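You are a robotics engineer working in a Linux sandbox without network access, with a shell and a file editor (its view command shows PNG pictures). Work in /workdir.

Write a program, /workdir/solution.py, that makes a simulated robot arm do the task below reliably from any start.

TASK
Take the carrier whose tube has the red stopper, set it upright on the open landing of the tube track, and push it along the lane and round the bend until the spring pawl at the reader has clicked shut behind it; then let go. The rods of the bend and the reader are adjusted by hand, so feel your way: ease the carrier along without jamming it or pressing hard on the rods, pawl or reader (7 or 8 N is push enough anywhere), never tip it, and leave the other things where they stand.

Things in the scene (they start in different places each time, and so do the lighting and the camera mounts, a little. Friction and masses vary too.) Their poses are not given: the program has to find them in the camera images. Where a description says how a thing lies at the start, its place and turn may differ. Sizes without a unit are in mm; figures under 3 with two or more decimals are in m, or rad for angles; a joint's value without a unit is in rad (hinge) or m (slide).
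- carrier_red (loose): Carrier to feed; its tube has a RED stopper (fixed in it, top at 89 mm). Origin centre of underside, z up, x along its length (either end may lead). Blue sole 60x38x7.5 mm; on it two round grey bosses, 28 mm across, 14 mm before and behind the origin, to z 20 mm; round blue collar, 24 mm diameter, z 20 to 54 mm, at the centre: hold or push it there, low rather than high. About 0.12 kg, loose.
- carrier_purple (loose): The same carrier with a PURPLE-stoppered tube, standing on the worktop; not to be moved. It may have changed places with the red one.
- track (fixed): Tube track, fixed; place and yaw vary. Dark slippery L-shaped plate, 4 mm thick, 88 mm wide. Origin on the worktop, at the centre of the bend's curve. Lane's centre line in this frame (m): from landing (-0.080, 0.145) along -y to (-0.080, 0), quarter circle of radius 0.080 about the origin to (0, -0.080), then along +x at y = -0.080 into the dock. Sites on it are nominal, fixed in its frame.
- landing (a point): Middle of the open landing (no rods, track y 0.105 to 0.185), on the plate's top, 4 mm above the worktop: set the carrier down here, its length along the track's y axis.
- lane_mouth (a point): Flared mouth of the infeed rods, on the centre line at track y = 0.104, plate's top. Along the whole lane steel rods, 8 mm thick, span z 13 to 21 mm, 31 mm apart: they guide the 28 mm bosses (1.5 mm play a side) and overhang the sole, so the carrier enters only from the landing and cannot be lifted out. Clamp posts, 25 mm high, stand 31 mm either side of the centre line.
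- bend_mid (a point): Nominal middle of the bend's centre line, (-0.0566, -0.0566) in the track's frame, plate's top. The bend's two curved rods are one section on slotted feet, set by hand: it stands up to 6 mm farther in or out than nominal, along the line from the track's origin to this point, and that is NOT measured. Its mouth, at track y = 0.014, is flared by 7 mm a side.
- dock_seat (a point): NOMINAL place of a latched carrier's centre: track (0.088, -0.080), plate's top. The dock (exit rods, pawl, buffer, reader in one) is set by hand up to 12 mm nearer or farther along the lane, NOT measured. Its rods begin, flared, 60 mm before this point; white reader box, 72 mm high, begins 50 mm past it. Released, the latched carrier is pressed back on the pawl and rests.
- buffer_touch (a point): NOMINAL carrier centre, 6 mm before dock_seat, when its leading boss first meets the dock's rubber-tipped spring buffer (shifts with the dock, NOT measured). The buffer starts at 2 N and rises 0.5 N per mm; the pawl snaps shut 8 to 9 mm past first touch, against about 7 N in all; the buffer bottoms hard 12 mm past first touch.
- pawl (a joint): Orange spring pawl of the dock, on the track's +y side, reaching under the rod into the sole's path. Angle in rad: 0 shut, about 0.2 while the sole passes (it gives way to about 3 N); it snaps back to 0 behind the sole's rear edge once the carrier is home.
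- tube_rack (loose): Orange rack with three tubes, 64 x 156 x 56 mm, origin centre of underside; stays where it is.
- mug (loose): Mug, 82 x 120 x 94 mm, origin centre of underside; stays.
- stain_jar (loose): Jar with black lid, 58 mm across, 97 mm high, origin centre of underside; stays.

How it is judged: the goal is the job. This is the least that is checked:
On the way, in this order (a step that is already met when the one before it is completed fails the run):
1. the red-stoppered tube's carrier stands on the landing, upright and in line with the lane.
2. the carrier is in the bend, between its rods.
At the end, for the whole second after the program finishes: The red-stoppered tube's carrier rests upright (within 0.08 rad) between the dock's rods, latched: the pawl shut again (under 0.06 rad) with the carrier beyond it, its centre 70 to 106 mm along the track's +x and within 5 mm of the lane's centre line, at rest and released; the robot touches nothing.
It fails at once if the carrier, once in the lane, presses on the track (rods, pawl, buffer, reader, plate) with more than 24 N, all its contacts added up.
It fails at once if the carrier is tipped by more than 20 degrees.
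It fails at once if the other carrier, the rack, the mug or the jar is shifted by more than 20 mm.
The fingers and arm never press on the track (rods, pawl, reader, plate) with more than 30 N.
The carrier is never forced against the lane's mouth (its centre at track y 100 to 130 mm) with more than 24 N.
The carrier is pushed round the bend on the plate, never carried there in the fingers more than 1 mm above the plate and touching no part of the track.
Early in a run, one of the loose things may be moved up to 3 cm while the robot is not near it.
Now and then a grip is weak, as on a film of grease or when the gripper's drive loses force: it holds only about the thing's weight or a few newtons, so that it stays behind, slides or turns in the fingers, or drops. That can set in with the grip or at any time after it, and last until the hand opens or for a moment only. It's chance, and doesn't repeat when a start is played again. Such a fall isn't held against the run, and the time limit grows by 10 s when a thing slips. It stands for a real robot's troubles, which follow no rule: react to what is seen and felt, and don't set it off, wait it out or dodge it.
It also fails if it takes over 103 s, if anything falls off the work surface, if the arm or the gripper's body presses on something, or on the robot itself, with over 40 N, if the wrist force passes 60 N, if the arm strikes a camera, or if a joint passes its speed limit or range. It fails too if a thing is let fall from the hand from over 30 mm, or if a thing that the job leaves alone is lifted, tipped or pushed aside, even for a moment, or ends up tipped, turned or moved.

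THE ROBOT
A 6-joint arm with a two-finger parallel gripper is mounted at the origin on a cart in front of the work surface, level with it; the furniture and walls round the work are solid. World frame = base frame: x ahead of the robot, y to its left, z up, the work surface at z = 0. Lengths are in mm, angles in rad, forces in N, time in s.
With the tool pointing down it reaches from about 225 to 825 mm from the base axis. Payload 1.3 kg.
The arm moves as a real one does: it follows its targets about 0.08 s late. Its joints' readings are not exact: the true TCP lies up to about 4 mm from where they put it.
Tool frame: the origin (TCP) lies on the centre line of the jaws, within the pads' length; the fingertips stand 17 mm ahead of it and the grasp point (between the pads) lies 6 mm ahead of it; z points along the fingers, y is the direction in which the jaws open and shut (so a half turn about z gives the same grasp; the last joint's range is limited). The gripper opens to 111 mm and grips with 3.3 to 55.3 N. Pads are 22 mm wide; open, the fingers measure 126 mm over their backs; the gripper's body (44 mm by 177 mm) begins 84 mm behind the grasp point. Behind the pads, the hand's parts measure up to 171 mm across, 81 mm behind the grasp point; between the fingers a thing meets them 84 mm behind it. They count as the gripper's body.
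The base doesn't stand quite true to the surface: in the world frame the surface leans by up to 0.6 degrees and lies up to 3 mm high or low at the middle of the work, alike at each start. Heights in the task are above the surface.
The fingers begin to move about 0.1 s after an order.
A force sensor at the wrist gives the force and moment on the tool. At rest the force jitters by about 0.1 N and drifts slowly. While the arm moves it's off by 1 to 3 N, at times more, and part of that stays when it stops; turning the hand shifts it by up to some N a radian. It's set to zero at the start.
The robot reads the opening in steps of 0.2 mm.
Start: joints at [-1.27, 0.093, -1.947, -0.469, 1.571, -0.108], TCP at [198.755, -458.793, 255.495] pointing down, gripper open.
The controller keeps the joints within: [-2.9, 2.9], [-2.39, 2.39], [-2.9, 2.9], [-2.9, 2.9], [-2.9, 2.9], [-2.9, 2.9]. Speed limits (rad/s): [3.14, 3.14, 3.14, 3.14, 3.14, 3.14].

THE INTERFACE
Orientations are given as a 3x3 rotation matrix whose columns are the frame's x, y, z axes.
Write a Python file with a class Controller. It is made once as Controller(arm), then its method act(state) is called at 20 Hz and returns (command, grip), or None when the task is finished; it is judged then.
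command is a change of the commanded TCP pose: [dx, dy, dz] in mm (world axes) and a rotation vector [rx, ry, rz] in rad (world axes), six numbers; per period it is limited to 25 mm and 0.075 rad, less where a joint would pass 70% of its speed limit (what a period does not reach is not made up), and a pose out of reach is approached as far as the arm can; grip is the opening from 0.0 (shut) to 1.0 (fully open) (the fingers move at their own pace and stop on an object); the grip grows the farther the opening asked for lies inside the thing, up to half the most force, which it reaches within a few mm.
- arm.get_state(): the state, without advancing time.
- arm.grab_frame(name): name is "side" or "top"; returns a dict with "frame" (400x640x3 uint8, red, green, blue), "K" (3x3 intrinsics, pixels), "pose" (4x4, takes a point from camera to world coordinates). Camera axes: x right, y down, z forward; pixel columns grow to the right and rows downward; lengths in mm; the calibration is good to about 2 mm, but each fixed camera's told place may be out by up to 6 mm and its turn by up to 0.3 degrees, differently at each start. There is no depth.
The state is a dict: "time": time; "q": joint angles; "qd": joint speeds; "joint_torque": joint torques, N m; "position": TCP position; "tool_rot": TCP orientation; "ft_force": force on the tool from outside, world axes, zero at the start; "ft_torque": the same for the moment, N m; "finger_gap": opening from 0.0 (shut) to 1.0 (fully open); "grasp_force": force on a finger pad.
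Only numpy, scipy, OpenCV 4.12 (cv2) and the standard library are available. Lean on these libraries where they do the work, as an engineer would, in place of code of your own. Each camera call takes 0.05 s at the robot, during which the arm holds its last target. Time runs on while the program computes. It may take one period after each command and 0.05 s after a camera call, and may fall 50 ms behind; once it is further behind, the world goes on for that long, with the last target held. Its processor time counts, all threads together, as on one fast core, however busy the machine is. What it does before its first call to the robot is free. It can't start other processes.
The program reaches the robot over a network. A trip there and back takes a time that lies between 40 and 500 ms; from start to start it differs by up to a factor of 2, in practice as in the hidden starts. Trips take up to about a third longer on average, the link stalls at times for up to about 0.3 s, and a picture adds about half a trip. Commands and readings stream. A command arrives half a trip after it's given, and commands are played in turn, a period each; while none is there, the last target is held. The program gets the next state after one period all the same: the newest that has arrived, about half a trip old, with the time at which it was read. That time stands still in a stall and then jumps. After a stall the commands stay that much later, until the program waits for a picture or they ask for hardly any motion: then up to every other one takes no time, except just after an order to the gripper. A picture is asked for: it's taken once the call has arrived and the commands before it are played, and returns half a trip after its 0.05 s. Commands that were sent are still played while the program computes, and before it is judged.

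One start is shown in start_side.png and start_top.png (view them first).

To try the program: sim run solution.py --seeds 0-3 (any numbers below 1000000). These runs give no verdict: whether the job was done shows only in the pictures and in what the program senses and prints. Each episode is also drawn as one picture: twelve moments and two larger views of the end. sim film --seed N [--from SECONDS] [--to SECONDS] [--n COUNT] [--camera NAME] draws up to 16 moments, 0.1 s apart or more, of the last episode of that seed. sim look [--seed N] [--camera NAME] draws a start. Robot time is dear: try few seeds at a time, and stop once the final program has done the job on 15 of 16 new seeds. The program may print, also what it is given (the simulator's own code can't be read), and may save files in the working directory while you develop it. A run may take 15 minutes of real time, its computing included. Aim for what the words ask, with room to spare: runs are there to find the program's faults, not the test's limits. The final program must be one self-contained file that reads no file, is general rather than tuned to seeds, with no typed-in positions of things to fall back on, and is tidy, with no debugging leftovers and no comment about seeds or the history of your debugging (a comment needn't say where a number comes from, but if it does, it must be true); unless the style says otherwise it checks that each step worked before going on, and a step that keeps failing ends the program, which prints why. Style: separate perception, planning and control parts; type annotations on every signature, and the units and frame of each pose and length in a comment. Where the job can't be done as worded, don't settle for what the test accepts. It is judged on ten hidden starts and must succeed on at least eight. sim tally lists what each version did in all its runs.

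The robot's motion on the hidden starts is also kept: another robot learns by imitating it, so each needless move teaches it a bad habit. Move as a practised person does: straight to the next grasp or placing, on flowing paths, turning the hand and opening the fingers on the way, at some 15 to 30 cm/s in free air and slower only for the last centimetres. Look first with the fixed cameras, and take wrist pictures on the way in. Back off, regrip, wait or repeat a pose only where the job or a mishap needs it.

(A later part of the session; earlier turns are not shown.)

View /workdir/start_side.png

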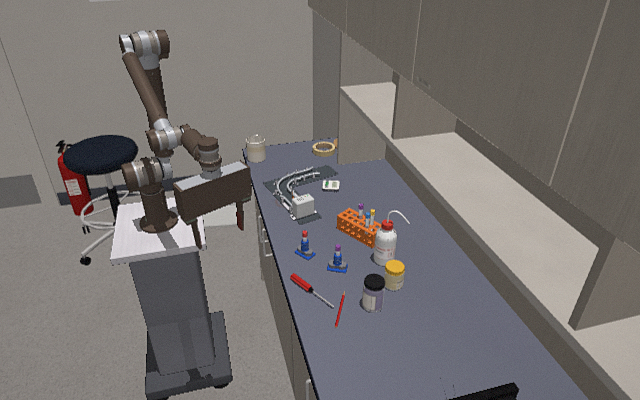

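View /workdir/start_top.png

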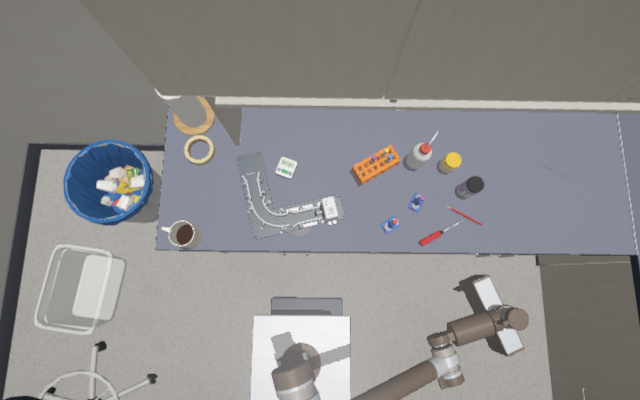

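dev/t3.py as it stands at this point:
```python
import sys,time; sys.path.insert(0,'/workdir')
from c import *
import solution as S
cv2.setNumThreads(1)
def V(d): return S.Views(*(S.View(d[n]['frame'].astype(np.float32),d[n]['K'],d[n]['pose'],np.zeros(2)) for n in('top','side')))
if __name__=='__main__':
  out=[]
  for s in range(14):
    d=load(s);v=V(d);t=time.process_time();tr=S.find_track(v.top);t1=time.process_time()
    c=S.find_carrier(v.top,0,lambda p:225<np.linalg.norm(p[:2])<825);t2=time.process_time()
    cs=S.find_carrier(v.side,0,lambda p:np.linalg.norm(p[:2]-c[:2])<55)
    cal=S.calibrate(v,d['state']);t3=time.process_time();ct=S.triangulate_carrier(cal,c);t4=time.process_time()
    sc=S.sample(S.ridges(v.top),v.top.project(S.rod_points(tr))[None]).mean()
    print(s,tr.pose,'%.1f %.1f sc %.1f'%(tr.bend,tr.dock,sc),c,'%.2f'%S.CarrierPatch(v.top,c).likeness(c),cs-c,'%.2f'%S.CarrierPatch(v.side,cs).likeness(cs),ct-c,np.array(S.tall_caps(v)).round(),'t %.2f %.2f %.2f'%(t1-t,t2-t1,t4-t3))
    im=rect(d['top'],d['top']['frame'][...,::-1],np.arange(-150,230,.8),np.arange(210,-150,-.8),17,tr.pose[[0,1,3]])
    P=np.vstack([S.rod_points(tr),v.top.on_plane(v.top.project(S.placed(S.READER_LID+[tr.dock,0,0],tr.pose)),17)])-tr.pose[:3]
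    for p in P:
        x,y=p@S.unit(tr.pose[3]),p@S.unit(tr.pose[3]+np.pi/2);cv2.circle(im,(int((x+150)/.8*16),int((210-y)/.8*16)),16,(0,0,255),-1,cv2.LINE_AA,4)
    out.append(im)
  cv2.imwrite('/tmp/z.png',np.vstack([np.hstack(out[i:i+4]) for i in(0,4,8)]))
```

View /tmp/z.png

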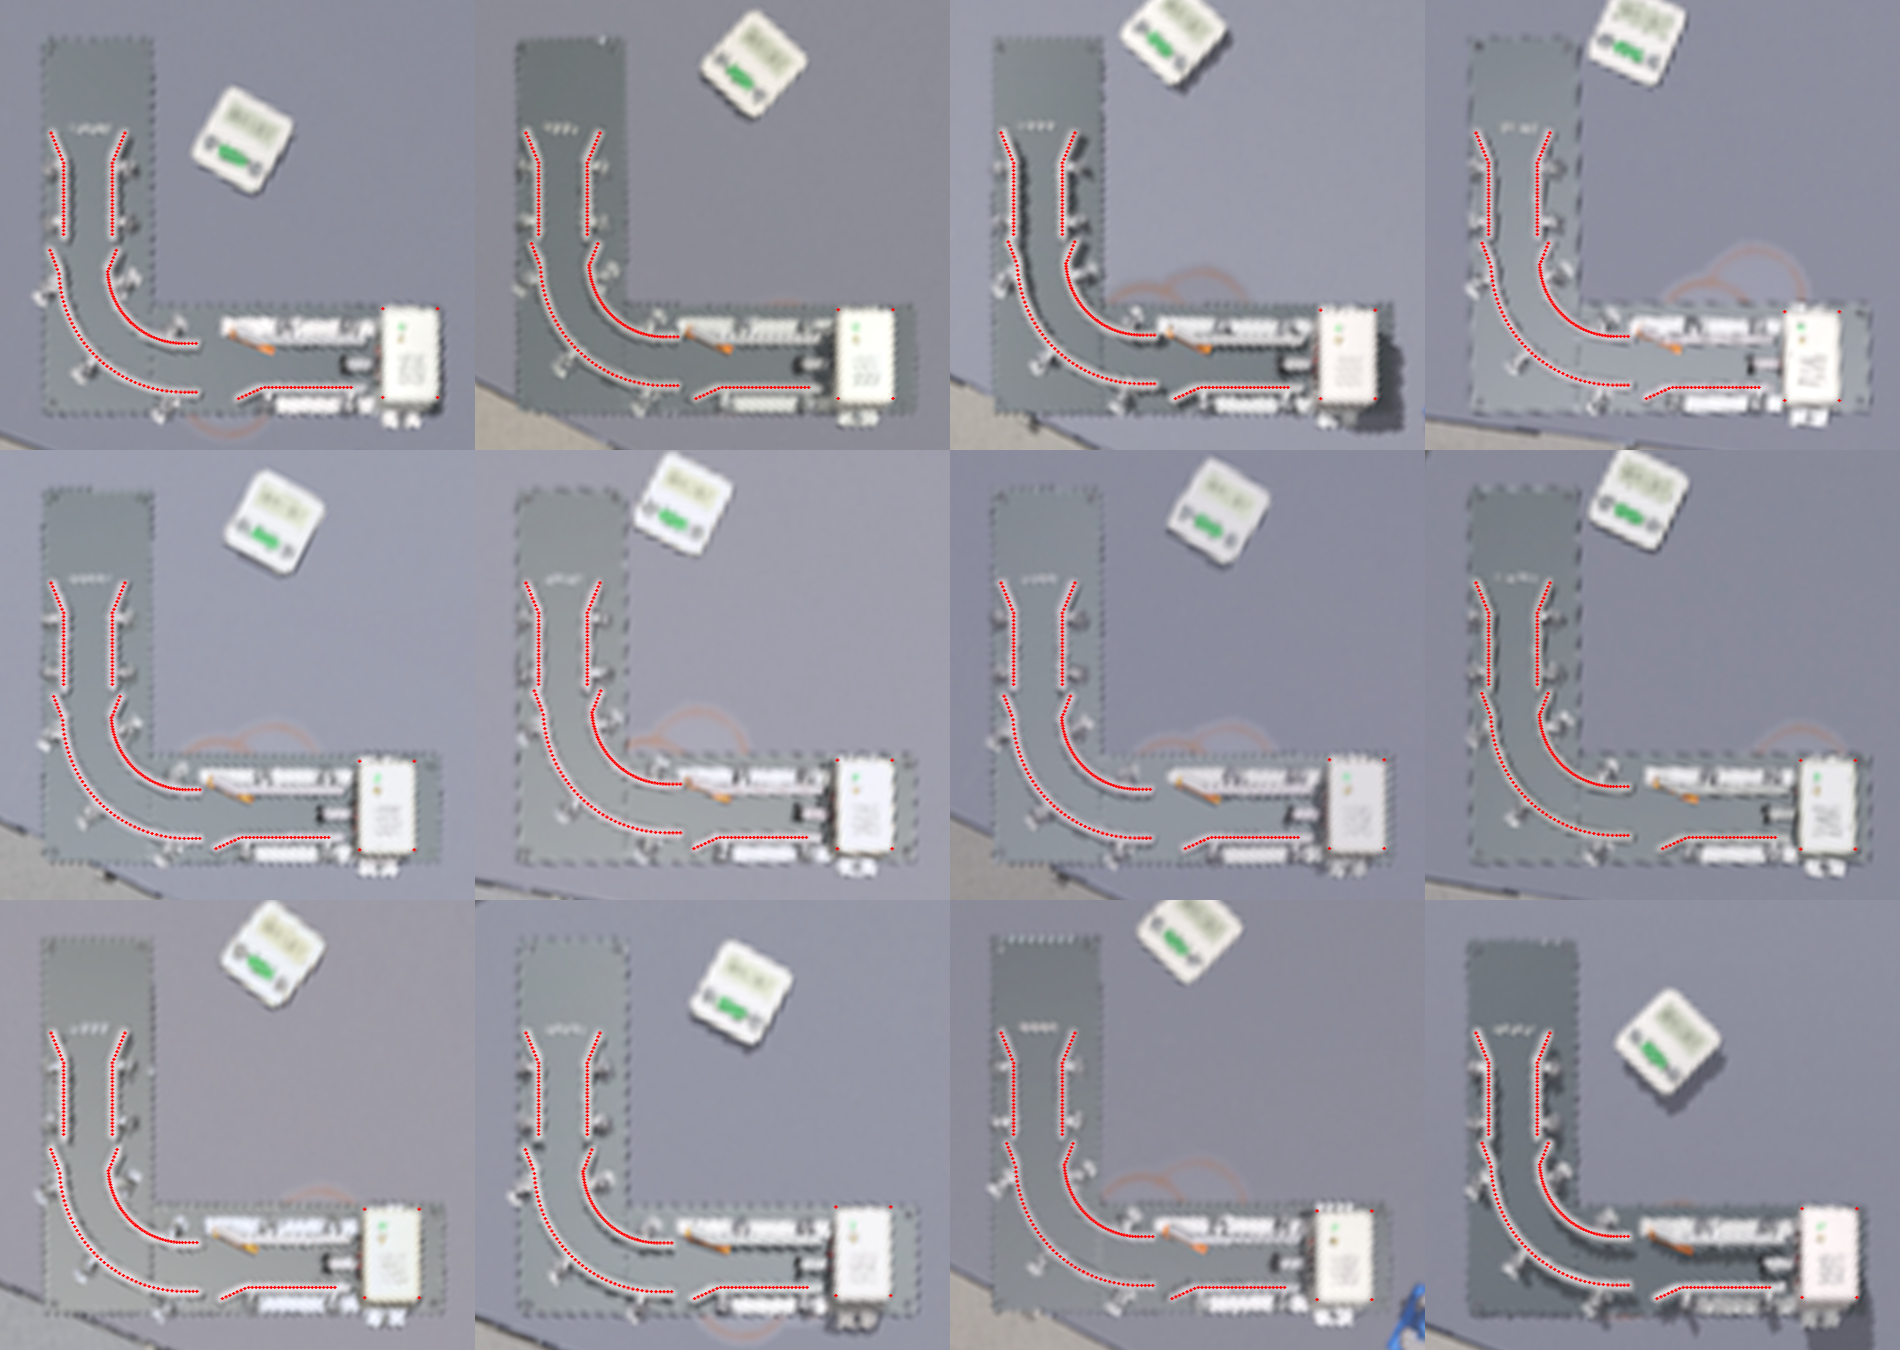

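```bash
cd /workdir/dev; cat > t4.py <<'E'
from t3 import *
sh=np.array([np.r_[[x.shift for x in S.calibrate(V(load(s)),load(s)['state'])]].ravel() for s in range(14)]);print(sh,sh.mean(0),sh.std(0))
log,pics=pickle.load(open('data/p1.pkl','rb'))
v=V(pics[0]);c=S.find_carrier(v.top,0,lambda p:225<np.linalg.norm(p[:2])<825);tr=S.find_track(v.top);print(c,S.seen_landing(tr))
for d in pics:
    cal=S.calibrated_like(v,S.calibrate(V(d),d['state']))
    print(d['state']['position'],cal.top.shift,cal.side.shift,S.triangulate_carrier(cal,c),S.locate_landing(tr,cal))
E
python3 t4.py
```

```text
[[ 2.   -0.3  -1.35 -3.6 ]
 [-1.2   1.95  0.9  -2.7 ]
 [ 1.8  -1.   -0.2  -5.05]
 [ 4.4   0.35  1.1  -2.5 ]
 [ 0.15  3.25 -1.5  -2.6 ]
 [ 0.75  0.9  -2.45 -4.7 ]
 [ 3.25  0.4   0.95 -5.15]
 [ 2.1   0.05 -2.2  -4.1 ]
 [ 3.2   0.7   0.2  -2.15]
 [ 0.5  -2.1  -2.65 -3.65]
 [ 0.85  0.4  -1.55 -6.5 ]
 [ 2.45  3.55 -0.7  -5.2 ]
 [-0.35  1.35 -3.2  -3.6 ]
 [ 1.3  -0.1  -1.95 -4.65]] [ 1.514  0.671 -1.043 -4.011] [1.477 1.457 1.38  1.219]
[ 458.4   -320.059   -0.001    0.108] [633.961 188.623   4.   ]
[ 200.795 -456.08   247.951] [4.25 0.35] [ 1.05 -2.45] [ 461.158 -309.689  -23.747    0.11 ] [635.118 203.556   5.5  ]
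[ 430.069 -279.888  139.995] [ 2.6 -1. ] [ 1.75 -1.7 ] [ 456.946 -314.06   -16.368    0.099] [628.241 196.098  13.25 ]
[ 430.057 -279.901  139.999] [ 2.35 -1.05] [ 1.5 -1.7] [ 457.151 -314.872  -15.875    0.105] [627.986 195.16   13.5  ]
[ 530.299 -140.043   11.909] [ 1.9 -0.9] [ 1.85 -1.1 ] [ 456.527 -315.652  -12.096    0.108] [633.635 197.617  -8.   ]
[633.982 189.994 139.985] [ 0.5  -1.75] [ 1.45 -0.75] [ 454.843 -319.798   -7.675    0.11 ] [629.711 191.961  -5.   ]
[634.911 190.273  18.903] [ 0.65 -1.35] [ 1.8  -0.75] [ 455.098 -319.248   -7.957    0.105] [631.132 192.479  -4.75 ]
[450.158  99.998  60.501] [ 1.05 -0.9 ] [ 1.7 -0.8] [ 456.195 -317.969   -9.328    0.106] [633.11  194.179  -6.   ]
[430.988   9.982  60.003] [ 1.25 -0.85] [ 1.55 -0.95] [ 456.609 -317.56   -10.374    0.106] [633.604 195.136  -7.25 ]
```

```bash
cd /workdir/dev; cat > t5.py <<'E'
from t3 import *
log,pics=pickle.load(open('data/p1.pkl','rb'))
o=[]
for i in (0,1,2,3,4,5):
    d=pics[i];v=S.calibrate(V(d),d['state']).side;st=d['state']
    u=v.project(st['position']+[0,0,35]).round().astype(int)
    im=cv2.resize(d['side']['frame'][u[1]-32:u[1]+32,u[0]-32:u[0]+32,::-1],None,fx=10,fy=10,interpolation=cv2.INTER_CUBIC)
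    im=(255*(im/255.)**.6).astype(np.uint8)
    for so in S.hand_solids(st):
        q=((v.project(so)-u+32.5)*10-.5)
        cv2.polylines(im,[cv2.convexHull(q.astype(np.int32))],True,(0,255,0),1)
    o.append(im)
cv2.imwrite('/tmp/z.png',np.vstack([np.hstack(o[:3]),np.hstack(o[3:])]))
E
python3 t5.py
```

View /tmp/z.png

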